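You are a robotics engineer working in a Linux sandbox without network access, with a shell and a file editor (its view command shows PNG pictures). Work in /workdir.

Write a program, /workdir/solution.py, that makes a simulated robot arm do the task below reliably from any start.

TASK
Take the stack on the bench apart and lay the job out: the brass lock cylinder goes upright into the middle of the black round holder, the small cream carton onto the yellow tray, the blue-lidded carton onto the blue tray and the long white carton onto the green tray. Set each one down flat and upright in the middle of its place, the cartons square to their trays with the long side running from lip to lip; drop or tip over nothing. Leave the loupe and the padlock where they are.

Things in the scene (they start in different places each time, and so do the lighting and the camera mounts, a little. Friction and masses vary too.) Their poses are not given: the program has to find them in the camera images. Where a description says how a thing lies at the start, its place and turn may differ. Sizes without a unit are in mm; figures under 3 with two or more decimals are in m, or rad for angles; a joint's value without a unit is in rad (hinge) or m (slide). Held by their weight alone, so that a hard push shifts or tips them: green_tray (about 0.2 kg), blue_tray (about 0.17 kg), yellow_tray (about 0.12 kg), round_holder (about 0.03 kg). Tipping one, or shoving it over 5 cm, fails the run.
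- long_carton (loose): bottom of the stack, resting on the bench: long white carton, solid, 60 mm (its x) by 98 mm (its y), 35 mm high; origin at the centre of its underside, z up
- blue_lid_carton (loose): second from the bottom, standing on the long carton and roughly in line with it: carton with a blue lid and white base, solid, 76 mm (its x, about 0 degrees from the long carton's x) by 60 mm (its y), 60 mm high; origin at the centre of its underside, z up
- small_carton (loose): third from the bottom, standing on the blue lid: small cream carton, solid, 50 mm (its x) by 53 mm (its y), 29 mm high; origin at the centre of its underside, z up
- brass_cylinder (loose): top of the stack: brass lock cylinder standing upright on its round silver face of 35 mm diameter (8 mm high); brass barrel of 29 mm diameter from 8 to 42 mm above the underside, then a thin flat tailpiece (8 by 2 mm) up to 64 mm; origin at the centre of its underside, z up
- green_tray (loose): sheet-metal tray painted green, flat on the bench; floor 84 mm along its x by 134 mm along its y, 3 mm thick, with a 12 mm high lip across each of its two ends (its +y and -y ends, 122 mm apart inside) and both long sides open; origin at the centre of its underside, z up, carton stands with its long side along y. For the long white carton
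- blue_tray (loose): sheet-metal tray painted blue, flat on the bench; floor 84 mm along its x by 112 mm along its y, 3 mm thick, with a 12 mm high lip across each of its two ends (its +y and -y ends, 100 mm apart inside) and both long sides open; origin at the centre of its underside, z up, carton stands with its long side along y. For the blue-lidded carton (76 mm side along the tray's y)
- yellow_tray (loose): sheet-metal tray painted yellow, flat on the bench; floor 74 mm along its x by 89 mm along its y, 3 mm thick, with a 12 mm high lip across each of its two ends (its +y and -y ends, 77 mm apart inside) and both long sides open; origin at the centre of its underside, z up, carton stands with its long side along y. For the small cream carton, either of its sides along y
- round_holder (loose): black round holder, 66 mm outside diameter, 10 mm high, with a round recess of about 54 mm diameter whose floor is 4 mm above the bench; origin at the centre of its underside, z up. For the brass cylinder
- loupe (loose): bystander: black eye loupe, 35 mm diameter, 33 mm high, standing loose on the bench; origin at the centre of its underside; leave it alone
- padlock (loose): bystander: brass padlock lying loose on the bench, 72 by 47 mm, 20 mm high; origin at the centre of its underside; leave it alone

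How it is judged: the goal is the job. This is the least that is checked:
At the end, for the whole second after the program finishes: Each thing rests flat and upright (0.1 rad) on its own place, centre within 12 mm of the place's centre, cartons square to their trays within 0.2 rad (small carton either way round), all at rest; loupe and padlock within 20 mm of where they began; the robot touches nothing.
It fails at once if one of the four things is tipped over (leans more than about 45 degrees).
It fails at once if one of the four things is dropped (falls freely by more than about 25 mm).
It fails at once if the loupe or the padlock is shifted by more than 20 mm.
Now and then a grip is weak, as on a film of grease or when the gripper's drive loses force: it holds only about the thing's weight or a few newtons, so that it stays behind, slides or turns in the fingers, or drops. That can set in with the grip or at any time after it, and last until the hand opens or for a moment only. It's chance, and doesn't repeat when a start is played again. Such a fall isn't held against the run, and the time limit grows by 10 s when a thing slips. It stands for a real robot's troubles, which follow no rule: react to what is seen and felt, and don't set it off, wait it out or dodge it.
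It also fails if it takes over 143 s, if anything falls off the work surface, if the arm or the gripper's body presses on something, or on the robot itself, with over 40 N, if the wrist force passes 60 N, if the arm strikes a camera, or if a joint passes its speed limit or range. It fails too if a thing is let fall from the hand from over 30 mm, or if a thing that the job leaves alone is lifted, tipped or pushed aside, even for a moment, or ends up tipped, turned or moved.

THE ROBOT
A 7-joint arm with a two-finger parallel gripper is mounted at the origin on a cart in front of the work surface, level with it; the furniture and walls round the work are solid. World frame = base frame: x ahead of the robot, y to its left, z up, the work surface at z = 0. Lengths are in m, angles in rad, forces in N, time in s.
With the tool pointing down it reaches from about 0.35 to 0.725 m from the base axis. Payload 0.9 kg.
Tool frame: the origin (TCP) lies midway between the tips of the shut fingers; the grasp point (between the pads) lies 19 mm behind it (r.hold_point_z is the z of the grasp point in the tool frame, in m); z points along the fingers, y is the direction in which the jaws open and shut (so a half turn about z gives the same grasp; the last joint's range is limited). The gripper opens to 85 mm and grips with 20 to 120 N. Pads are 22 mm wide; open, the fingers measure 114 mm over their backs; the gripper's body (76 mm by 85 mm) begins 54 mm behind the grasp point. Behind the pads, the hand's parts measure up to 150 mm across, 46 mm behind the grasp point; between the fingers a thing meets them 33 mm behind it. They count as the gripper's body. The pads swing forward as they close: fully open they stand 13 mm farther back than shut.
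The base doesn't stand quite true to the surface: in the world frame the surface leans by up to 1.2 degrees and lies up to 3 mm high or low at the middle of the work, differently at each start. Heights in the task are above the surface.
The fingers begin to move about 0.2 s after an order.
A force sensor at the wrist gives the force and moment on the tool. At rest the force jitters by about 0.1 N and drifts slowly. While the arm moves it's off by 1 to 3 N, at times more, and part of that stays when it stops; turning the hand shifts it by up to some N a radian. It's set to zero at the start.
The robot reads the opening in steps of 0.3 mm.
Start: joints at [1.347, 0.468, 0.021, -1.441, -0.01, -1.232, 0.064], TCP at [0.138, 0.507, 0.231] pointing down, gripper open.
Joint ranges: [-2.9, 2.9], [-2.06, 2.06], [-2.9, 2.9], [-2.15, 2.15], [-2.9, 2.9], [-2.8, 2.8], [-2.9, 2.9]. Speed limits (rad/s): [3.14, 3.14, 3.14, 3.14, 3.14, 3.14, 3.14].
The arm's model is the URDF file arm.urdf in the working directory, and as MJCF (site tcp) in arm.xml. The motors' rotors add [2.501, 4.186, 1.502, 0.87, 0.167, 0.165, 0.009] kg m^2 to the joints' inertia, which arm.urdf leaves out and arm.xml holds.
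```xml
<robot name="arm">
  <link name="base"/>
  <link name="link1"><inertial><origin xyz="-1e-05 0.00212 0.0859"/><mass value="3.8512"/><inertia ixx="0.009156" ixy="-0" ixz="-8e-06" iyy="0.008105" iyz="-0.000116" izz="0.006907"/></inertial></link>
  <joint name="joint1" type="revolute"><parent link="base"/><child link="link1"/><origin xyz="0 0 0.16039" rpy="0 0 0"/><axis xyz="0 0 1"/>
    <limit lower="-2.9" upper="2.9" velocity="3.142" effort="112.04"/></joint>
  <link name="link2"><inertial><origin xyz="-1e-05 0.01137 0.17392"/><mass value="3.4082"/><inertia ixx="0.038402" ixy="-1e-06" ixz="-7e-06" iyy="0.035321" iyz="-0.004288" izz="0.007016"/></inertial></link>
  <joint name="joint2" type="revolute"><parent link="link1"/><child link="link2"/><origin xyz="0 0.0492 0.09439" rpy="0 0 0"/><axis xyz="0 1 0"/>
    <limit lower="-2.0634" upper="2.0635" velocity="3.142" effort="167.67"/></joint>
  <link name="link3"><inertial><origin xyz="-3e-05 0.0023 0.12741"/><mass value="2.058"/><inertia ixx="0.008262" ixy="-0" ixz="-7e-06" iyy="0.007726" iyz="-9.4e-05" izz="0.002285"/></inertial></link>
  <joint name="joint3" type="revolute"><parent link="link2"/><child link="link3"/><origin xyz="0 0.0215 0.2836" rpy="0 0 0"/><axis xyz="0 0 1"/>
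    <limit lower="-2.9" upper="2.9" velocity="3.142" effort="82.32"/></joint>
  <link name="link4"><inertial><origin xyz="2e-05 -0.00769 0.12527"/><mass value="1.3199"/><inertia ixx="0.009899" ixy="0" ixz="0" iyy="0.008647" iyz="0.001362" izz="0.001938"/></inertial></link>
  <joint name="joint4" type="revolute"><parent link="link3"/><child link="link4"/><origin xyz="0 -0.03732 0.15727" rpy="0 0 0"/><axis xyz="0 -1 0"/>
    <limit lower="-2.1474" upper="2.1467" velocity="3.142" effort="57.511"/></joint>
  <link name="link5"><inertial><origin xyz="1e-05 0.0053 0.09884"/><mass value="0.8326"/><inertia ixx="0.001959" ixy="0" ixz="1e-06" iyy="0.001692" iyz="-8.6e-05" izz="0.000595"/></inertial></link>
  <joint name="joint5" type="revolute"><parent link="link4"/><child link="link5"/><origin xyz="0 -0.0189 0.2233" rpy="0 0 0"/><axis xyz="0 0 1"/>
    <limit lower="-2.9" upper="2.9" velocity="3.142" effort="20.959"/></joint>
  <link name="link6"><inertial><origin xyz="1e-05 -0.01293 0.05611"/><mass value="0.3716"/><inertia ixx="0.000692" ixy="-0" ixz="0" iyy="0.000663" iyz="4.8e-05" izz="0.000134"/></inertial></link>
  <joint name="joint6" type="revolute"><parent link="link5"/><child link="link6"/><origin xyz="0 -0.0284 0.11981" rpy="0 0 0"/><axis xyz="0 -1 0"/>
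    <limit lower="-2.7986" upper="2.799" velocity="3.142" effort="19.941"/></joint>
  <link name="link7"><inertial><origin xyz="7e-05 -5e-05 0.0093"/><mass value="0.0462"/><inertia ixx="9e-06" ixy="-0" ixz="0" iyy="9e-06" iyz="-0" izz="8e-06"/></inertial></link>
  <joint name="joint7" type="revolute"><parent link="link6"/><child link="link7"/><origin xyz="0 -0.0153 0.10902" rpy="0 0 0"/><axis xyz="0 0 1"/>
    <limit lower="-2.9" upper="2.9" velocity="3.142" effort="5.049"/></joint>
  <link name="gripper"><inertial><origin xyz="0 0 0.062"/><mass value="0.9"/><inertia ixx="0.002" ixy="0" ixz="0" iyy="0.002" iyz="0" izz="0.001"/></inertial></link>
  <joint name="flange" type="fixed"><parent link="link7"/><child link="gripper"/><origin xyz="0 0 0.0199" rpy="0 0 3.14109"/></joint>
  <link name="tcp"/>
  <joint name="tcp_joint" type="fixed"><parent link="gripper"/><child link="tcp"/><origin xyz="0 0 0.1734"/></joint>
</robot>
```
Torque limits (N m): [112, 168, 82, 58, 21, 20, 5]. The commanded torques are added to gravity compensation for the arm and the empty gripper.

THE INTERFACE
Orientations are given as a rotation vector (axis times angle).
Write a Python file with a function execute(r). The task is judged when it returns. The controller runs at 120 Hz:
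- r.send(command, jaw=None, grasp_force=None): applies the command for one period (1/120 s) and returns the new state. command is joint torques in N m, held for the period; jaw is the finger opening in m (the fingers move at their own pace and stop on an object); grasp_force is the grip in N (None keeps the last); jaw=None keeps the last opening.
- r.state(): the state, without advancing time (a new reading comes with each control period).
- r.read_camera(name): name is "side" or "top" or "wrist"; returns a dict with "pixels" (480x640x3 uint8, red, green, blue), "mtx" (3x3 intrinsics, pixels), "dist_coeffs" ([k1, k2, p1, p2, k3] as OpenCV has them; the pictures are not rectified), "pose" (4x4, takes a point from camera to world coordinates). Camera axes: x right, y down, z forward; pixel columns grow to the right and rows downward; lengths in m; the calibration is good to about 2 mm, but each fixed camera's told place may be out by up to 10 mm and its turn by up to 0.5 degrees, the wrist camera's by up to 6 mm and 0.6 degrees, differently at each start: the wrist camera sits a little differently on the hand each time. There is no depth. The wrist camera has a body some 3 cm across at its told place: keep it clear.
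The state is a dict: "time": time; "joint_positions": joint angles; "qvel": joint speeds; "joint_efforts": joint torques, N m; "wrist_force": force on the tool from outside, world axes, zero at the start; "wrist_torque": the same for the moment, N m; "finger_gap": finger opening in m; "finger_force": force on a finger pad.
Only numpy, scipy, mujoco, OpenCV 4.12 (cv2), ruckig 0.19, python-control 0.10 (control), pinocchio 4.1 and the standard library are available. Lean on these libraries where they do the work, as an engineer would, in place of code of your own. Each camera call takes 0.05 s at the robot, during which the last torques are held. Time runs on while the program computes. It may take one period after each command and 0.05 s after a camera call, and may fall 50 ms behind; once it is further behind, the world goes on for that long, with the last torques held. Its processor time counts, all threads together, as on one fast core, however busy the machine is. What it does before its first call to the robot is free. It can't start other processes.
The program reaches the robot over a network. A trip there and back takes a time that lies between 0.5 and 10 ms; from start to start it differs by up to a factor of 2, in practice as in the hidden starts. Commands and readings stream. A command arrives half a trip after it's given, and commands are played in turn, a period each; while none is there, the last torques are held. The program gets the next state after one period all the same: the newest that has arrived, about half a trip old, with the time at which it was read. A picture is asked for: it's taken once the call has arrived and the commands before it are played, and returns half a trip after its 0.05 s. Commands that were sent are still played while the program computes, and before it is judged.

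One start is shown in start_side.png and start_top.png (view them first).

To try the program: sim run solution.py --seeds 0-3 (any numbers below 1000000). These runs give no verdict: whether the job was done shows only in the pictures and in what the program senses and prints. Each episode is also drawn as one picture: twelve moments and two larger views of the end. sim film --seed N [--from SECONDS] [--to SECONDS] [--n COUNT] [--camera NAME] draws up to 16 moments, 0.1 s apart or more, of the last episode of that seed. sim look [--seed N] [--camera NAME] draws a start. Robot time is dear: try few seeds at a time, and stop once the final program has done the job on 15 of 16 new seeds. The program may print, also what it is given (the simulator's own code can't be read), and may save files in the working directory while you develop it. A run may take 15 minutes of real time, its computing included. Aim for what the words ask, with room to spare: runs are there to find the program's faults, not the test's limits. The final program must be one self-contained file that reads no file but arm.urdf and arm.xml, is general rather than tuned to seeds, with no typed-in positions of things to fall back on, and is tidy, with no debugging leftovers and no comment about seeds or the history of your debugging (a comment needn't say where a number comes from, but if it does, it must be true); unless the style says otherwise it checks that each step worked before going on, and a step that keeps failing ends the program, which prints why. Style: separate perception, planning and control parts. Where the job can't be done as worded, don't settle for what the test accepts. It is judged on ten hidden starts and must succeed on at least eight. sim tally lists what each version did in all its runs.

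```bash
cd /workdir; ls -la; cat arm.xml; sim --help; nproc
```

View /workdir/start_side.png

View /workdir/start_top.png

```text
total 988
drwxr-xr-x  3 agent agent   4096 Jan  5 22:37 .
drwxr-xr-x 23 root  root    4096 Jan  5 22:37 ..
-rw-r--r--  1 agent agent   3454 Jan  1  1970 arm.urdf
-rw-r--r--  1 agent agent   2388 Jan  1  1970 arm.xml
drwxr-xr-x  2 agent agent   4096 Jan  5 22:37 pics
-rw-r--r--  1 agent agent 481679 Jan  1  1970 start_side.png
-rw-r--r--  1 agent agent 503927 Jan  1  1970 start_top.png
<mujoco model="arm">
  <compiler angle="radian" eulerseq="XYZ"/>
  <worldbody>
    <body name="link1" pos="0 0 0.16039" euler="0 0 0">
      <joint name="joint1" axis="0 0 1" range="-2.9 2.9" armature="2.5"/>
      <inertial pos="-1e-05 0.00212 0.0859" mass="3.8512" fullinertia="0.009156 0.008105 0.006907 -0 -8e-06 -0.000116"/>
      <body name="link2" pos="0 0.0492 0.09439" euler="0 0 0">
        <joint name="joint2" axis="0 1 0" range="-2.0634 2.0635" armature="4.19"/>
        <inertial pos="-1e-05 0.01137 0.17392" mass="3.4082" fullinertia="0.038402 0.035321 0.007016 -1e-06 -7e-06 -0.004288"/>
        <body name="link3" pos="0 0.0215 0.2836" euler="0 0 0">
          <joint name="joint3" axis="0 0 1" range="-2.9 2.9" armature="1.5"/>
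          <inertial pos="-3e-05 0.0023 0.12741" mass="2.058" fullinertia="0.008262 0.007726 0.002285 -0 -7e-06 -9.4e-05"/>
          <body name="link4" pos="0 -0.03732 0.15727" euler="0 0 0">
            <joint name="joint4" axis="0 -1 0" range="-2.1474 2.1467" armature="0.87"/>
            <inertial pos="2e-05 -0.00769 0.12527" mass="1.3199" fullinertia="0.009899 0.008647 0.001938 0 0 0.001362"/>
            <body name="link5" pos="0 -0.0189 0.2233" euler="0 0 0">
              <joint name="joint5" axis="0 0 1" range="-2.9 2.9" armature="0.167"/>
              <inertial pos="1e-05 0.0053 0.09884" mass="0.8326" fullinertia="0.001959 0.001692 0.000595 0 1e-06 -8.6e-05"/>
              <body name="link6" pos="0 -0.0284 0.11981" euler="0 0 0">
                <joint name="joint6" axis="0 -1 0" range="-2.7986 2.799" armature="0.165"/>
                <inertial pos="1e-05 -0.01293 0.05611" mass="0.3716" fullinertia="0.000692 0.000663 0.000134 -0 0 4.8e-05"/>
                <body name="link7" pos="0 -0.0153 0.10902" euler="0 0 0">
                  <joint name="joint7" axis="0 0 1" range="-2.9 2.9" armature="0.00859"/>
                  <inertial pos="7e-05 -5e-05 0.0093" mass="0.0462" fullinertia="9e-06 9e-06 8e-06 -0 0 -0"/>
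                  <body name="gripper" pos="0 0 0.0199" euler="0 0 3.14109">
                    <inertial pos="0 0 0.062" mass="0.9" diaginertia="0.002 0.002 0.001"/>
                    <site name="tcp" pos="0 0 0.1734"/>
                  </body>
                </body>
              </body>
            </body>
          </body>
        </body>
      </body>
    </body>
  </worldbody>
</mujoco>usage: sim [-h] {run,look,film,tally} ...

positional arguments:
  {run,look,film,tally}

options:
  -h, --help            show this help message and exit
4
```

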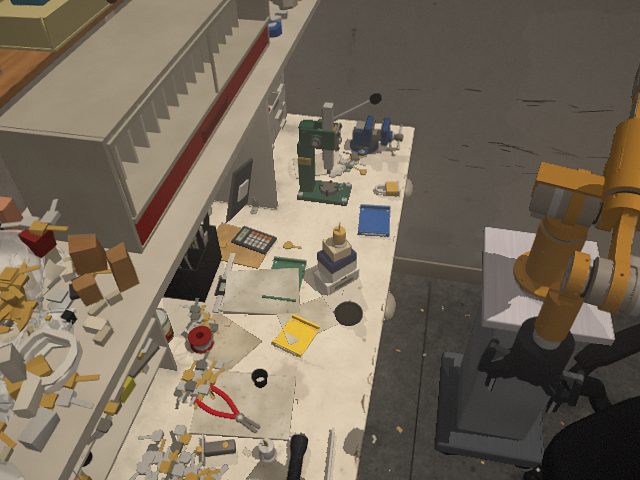

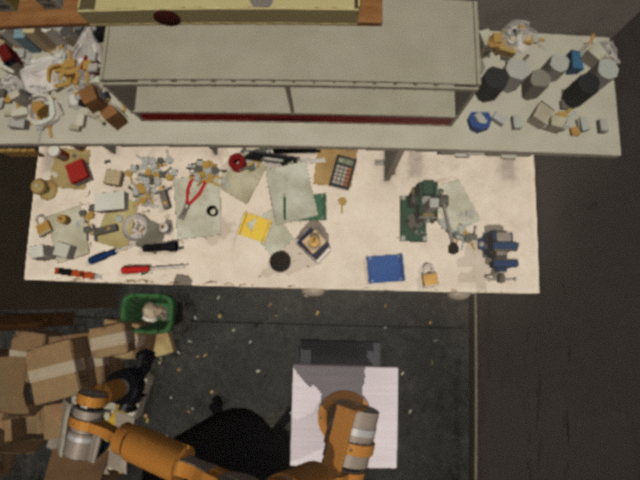

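```bash
cd /workdir; for c in run look film tally; do sim $c --help; done; sim look --seed 1; sim look --seed 1 --camera wrist; ls pics; python -c "import sys;print(sys.version)"; python -c "import matplotlib"
```

```text
usage: sim run [-h] [--seeds SEEDS] [--film] program

positional arguments:
  program

options:
  -h, --help     show this help message and exit
  --seeds SEEDS
  --film
usage: sim look [-h] [--seed SEED] [--camera CAMERA]

options:
  -h, --help       show this help message and exit
  --seed SEED
  --camera CAMERA
usage: sim film [-h] [--seed SEED] [--from START] [--to STOP] [--n N]
                [--camera CAMERA]

options:
  -h, --help       show this help message and exit
  --seed SEED
  --from START
  --to STOP
  --n N
  --camera CAMERA
usage: sim tally [-h] [program]

positional arguments:
  program

options:
  -h, --help  show this help message and exit
picture: /workdir/pics/look_1.png
picture: /workdir/pics/look_2.png
look_1.png
look_2.png
3.13.15 (main, Aug  5 2026, 12:25:43) [GCC 15.3.0]
```

View /workdir/pics/look_1.png

View /workdir/pics/look_2.png

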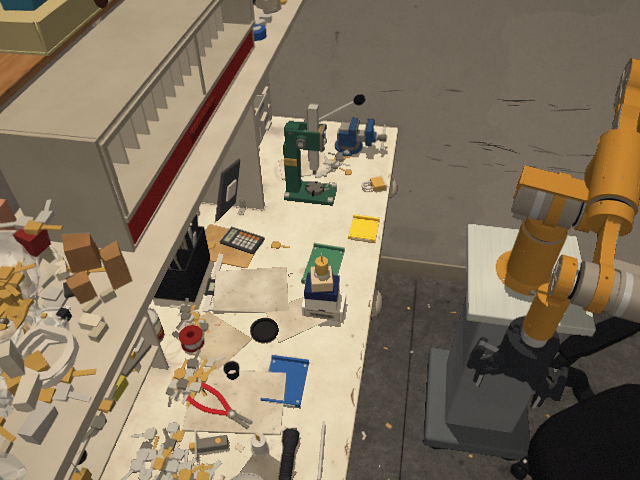

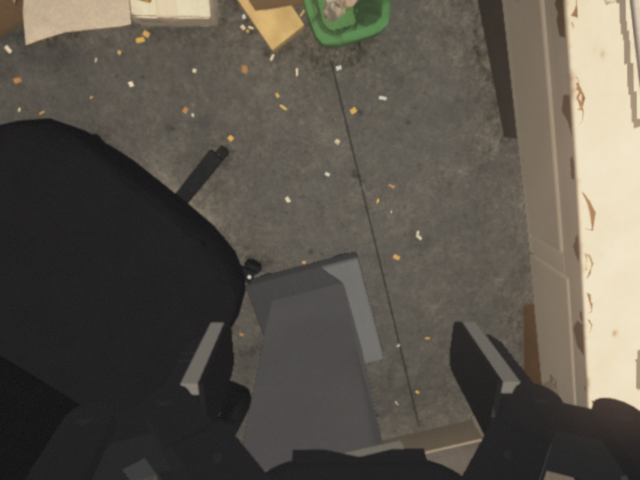

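```bash
cd /workdir; mkdir -p data; cat > probe.py <<'E'
import numpy as np, pickle, time, os
def execute(r):
    np.set_printoptions(precision=4,suppress=True)
    s=r.state(); print(s, r.hold_point_z, [a for a in dir(r) if not a.startswith('_')])
    d={'s':s}
    for n in ('side','top','wrist'):
        c=r.read_camera(n); d[n]=c
        print(n,c['mtx'],c['dist_coeffs'],c['pose'],list(c),sep='\n')
    pickle.dump(d,open('/workdir/data/p_%d.pkl'%time.time_ns(),'wb'))
E
time sim run probe.py --seeds 0-1; ls data pics; for s in 2 3 4 5 6 7 8 9 10 11 12 13; do sim look --seed $s --camera top; done
```

```text
seed 0: ran (1.45 s)
  peaks (forces smoothed over 0.04 s; joint_speed as a share of its limit): {'wrist_N': 0.02, 'joint_speed': 0.0}
  printed:
    {'time': 0.0, 'joint_positions': array([ 1.3474,  0.469 ,  0.0206, -1.4421, -0.0097, -1.2321,  0.0644]), 'qvel': array([-0.0012, -0.0005, -0.001 , -0.    ,  0.0006,  0.0018,  0.0002]), 'joint_efforts': array([ -0.0304, -21.6456,  -0.9785,   8.1753,  -0.4869,  -0.0224,
             0.0035]), 'wrist_force': array([0., 0., 0.]), 'wrist_torque': array([-0.0039, -0.0025, -0.0059]), 'finger_force': 0.0, 'finger_gap': 0.08554199999999999} -0.0187 ['MotionError', 'hold_point_z', 'read_camera', 'send', 'state']
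    side
    [[547.079    0.     321.398 ]
     [  0.     547.079  237.7075]
     [  0.       0.       1.    ]]
    [-0.0669  0.      0.      0.      0.    ]
    [[-0.9805 -0.1329  0.145   0.3313]
     [-0.1965  0.6934 -0.6933  0.9828]
     [-0.0084 -0.7082 -0.706   1.0335]
     [ 0.      0.      0.      1.    ]]
    ['pixels', 'mtx', 'dist_coeffs', 'pose']
    top
    [[459.8726   0.     321.347 ]
     [  0.     459.8726 236.8362]
     [  0.       0.       1.    ]]
    [-0.0781  0.      0.      0.      0.    ]
    [[-0.0002 -0.9896  0.1438  0.3579]
     [-1.      0.0016  0.0092  0.0781]
     [-0.0093 -0.1438 -0.9896  1.4036]
     [ 0.      0.      0.      1.    ]]
    ['pixels', 'mtx', 'dist_coeffs', 'pose']
    wrist
    [[382.3356   0.     317.5452]
     [  0.     382.3356 239.3043]
     [  0.       0.       1.    ]]
    [-0.0183  0.      0.      0.      0.    ]
    [[ 0.9647 -0.2486 -0.0865  0.147 ]
     [-0.2632 -0.9122 -0.314   0.589 ]
     [-0.0009  0.3257 -0.9455  0.3737]
     [ 0.      0.      0.      1.    ]]
    ['pixels', 'mtx', 'dist_coeffs', 'pose']
seed 1: ran (1.45 s)
  peaks (forces smoothed over 0.04 s; joint_speed as a share of its limit): {'wrist_N': 0.02, 'joint_speed': 0.0}
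  printed:
    {'time': 0.0, 'joint_positions': array([ 1.3474,  0.4691,  0.0206, -1.4421, -0.0097, -1.232 ,  0.0644]), 'qvel': array([-0.001 , -0.0001,  0.0013,  0.001 ,  0.0007,  0.0009,  0.0005]), 'joint_efforts': array([ -0.3707, -21.3094,  -1.0723,   8.2519,  -0.5097,   0.0074,
             0.0035]), 'wrist_force': array([0., 0., 0.]), 'wrist_torque': array([ 0.0058, -0.0133,  0.0039]), 'finger_force': 0.0, 'finger_gap': 0.08554199999999999} -0.0187 ['MotionError', 'hold_point_z', 'read_camera', 'send', 'state']
    side
    [[547.079    0.     321.398 ]
     [  0.     547.079  237.7075]
     [  0.       0.       1.    ]]
    [-0.0669  0.      0.      0.      0.    ]
    [[-0.9843 -0.1337  0.1156  0.366 ]
     [-0.1763  0.6942 -0.6978  1.    ]
     [ 0.0131 -0.7072 -0.7069  1.046 ]
     [ 0.      0.      0.      1.    ]]
    ['pixels', 'mtx', 'dist_coeffs', 'pose']
    top
    [[459.8726   0.     321.347 ]
     [  0.     459.8726 236.8362]
     [  0.       0.       1.    ]]
    [-0.0781  0.      0.      0.      0.    ]
    [[-0.019  -0.9944  0.1037  0.3753]
     [-0.9998  0.0186 -0.0051  0.0861]
     [ 0.0032 -0.1038 -0.9946  1.3957]
     [ 0.      0.      0.      1.    ]]
    ['pixels', 'mtx', 'dist_coeffs', 'pose']
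    wrist
    [[382.3356   0.     317.5452]
     [  0.     382.3356 239.3043]
     [  0.       0.       1.    ]]
    [-0.0183  0.      0.      0.      0.    ]
    [[ 0.9647 -0.2486 -0.0865  0.147 ]
     [-0.2632 -0.9122 -0.314   0.589 ]
     [-0.0009  0.3257 -0.9455  0.3737]
     [ 0.      0.      0.      1.    ]]
    ['pixels', 'mtx', 'dist_coeffs', 'pose']
2 run
data:
p_1799188722611737121.pkl
p_1799188723672897480.pkl

pics:
look_1.png
look_2.png
picture: /workdir/pics/look_3.png
picture: /workdir/pics/look_4.png
picture: /workdir/pics/look_5.png
picture: /workdir/pics/look_6.png
picture: /workdir/pics/look_7.png
picture: /workdir/pics/look_8.png
picture: /workdir/pics/look_9.png
picture: /workdir/pics/look_10.png
picture: /workdir/pics/look_11.png
picture: /workdir/pics/look_12.png
picture: /workdir/pics/look_13.png
picture: /workdir/pics/look_14.png

real	0m3.286s
user	0m0.019s
sys	0m0.004s
```

```bash
cd /workdir; cat > m.py <<'E'
import cv2,numpy as np,pickle,glob
ims=[cv2.resize(cv2.imread(f'pics/look_{i}.png')[130:320,170:490],None,fx=2,fy=2,interpolation=cv2.INTER_CUBIC) for i in range(3,15)]
cv2.imwrite('v.png',np.vstack([np.hstack(ims[i:i+3]) for i in range(0,12,3)]))
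def ortho(c,z=0,res=0.001):
    X,Y=np.meshgrid(np.arange(0.9,0.3,-res),np.arange(0.6,-0.5,-res),indexing='ij')
    P=np.stack([X,Y,0*X+z],-1)-c['pose'][:3,3]; p=P@c['pose'][:3,:3]
    u=p[...,:2]/p[...,2:]; u*=1+c['dist_coeffs'][0]*(u**2).sum(-1,keepdims=True)
    u=(u*c['mtx'][0,0]+c['mtx'][:2,2]).astype('f4')
    im=cv2.remap(c['pixels'][...,::-1],u[...,0],u[...,1],cv2.INTER_CUBIC)
    for x in np.arange(.3,.9,.1):
        for y in np.arange(-.5,.6,.1):
            q=(int((0.6-y)/res),int((0.9-x)/res)); cv2.circle(im,q,2,(0,0,255),-1); cv2.putText(im,'%.1f,%.1f'%(x,y),q,0,0.35,(255,0,255))
    return im
d=pickle.load(open(sorted(glob.glob('data/p_*'))[0],'rb'))
cv2.imwrite('v2.png',np.vstack([ortho(d['top']),ortho(d['side'])]))
E
python m.py
```

View /workdir/v.png

View /workdir/v2.png

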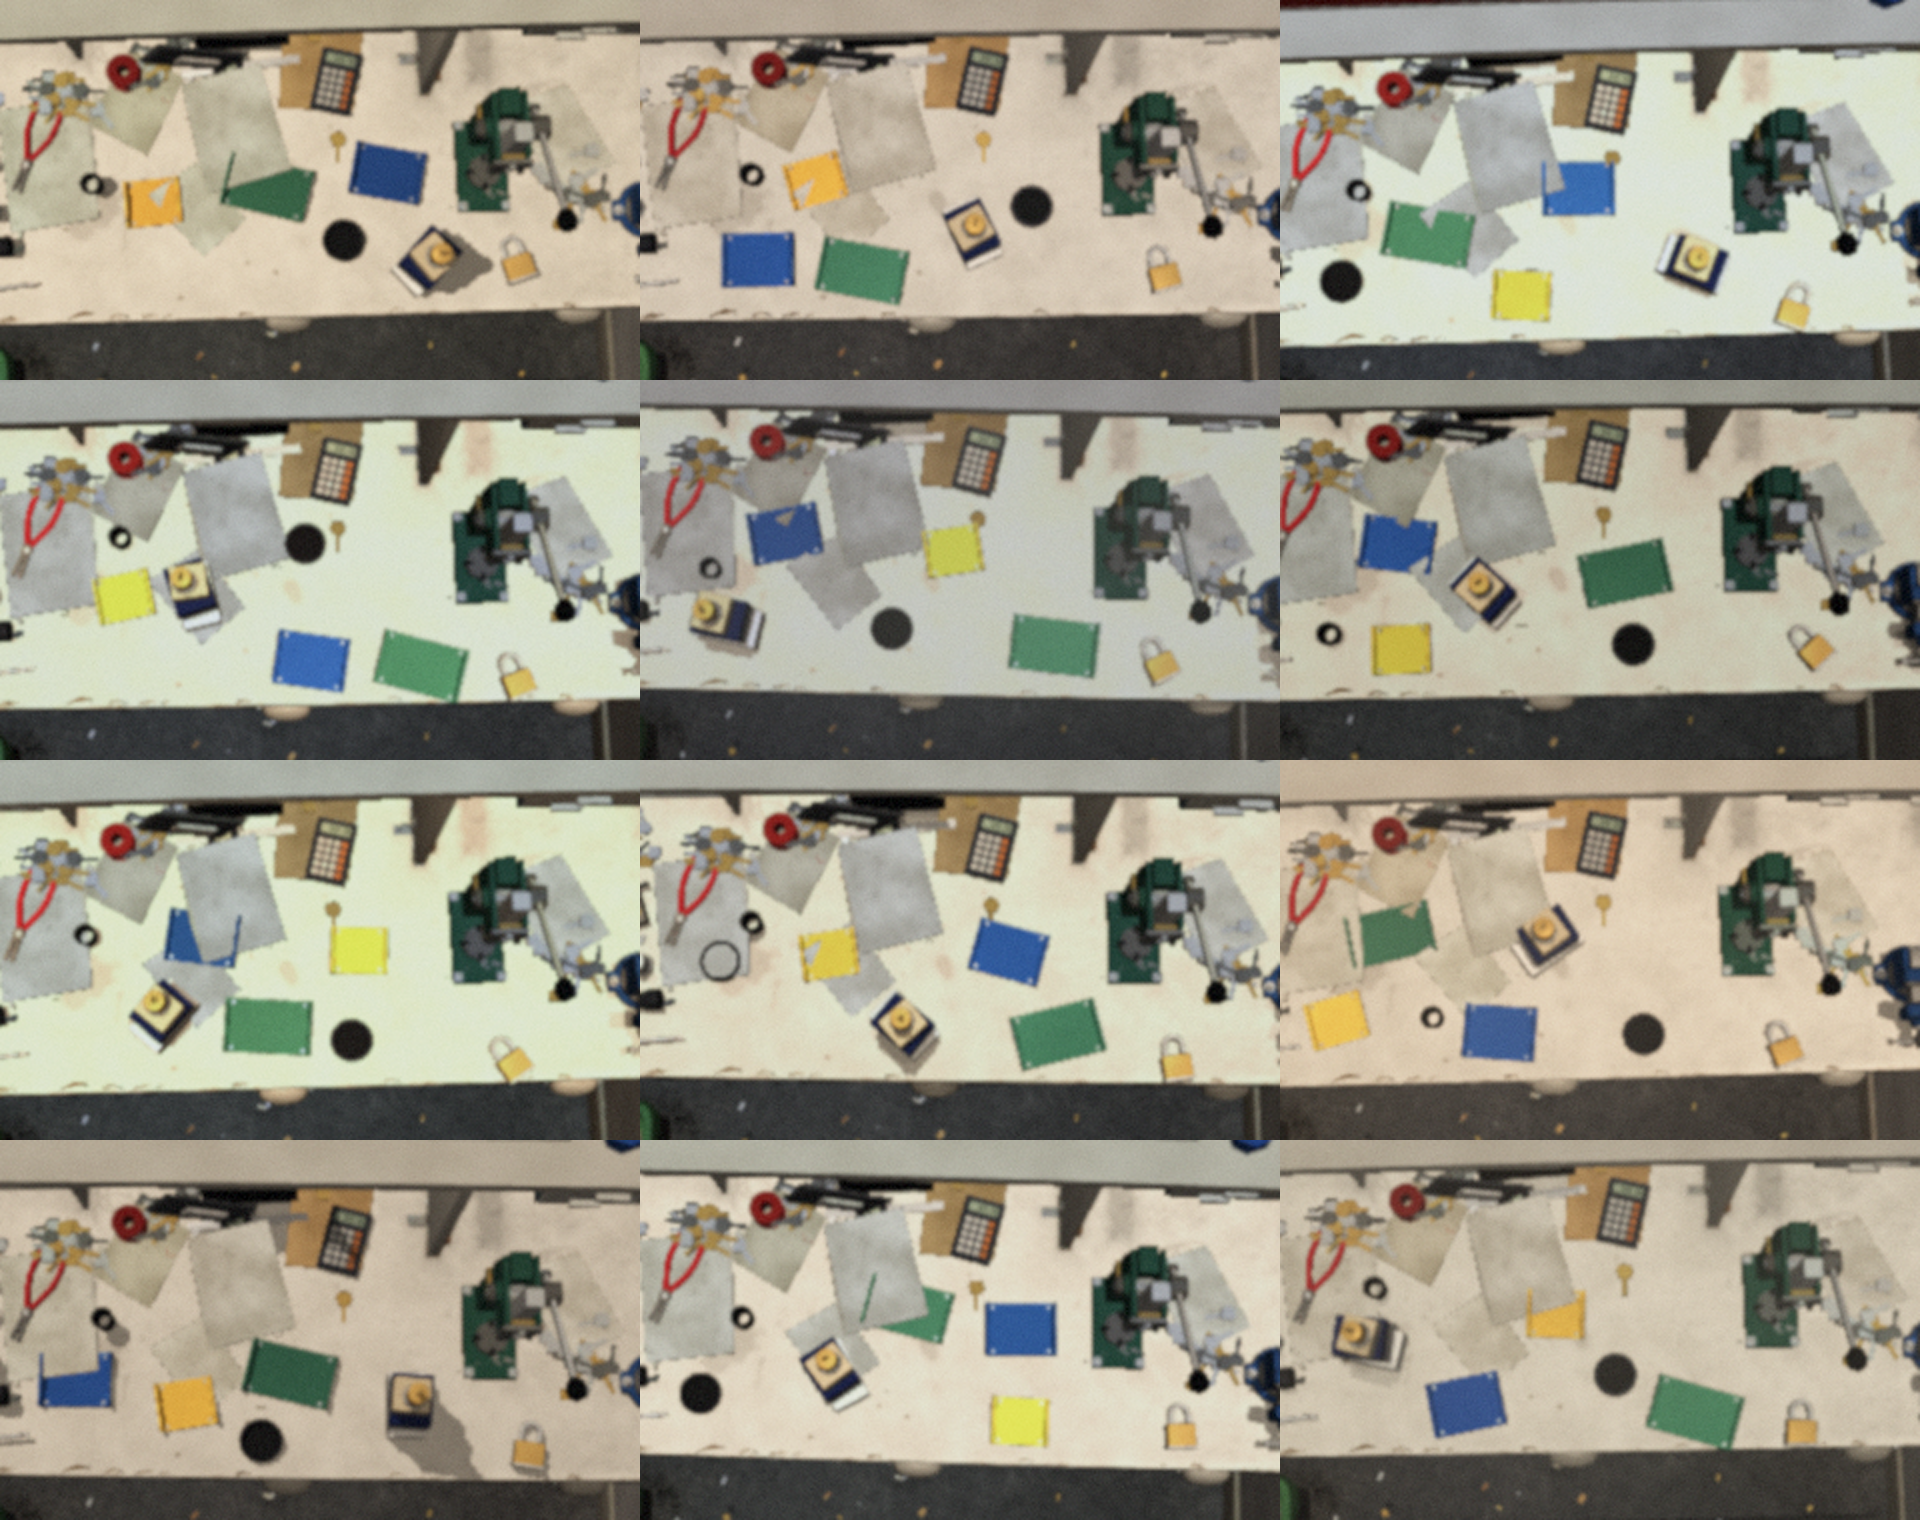

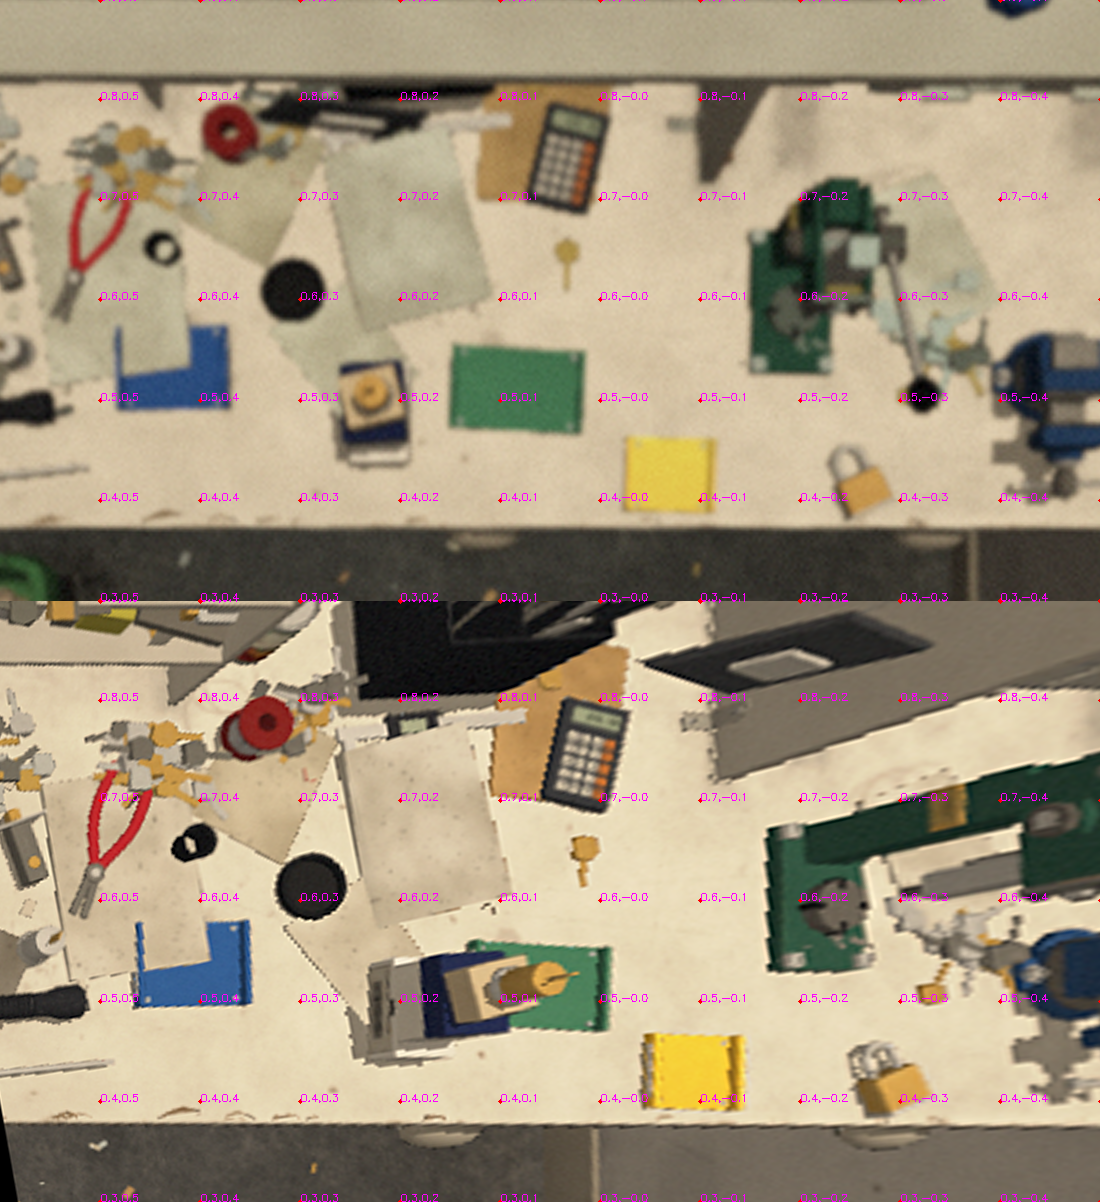

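```bash
cd /workdir; cat > m.py <<'E'
import cv2,numpy as np,pickle,glob
d=pickle.load(open(sorted(glob.glob('data/p_*'))[0],'rb'))
out=[]
for n,(x0,y0) in (('side',(130,60)),('top',(260,90))):
    im=cv2.resize(d[n]['pixels'][y0:y0+300,x0:x0+300,::-1],None,fx=3,fy=3,interpolation=cv2.INTER_CUBIC)
    for k in range(0,300,20):
        cv2.putText(im,str(x0+k),(k*3,12),0,.4,(0,0,255));cv2.putText(im,str(y0+k),(0,k*3),0,.4,(0,0,255))
    out.append(im)
cv2.imwrite('v.png',np.hstack(out))
E
python m.py
```

View /workdir/v.png

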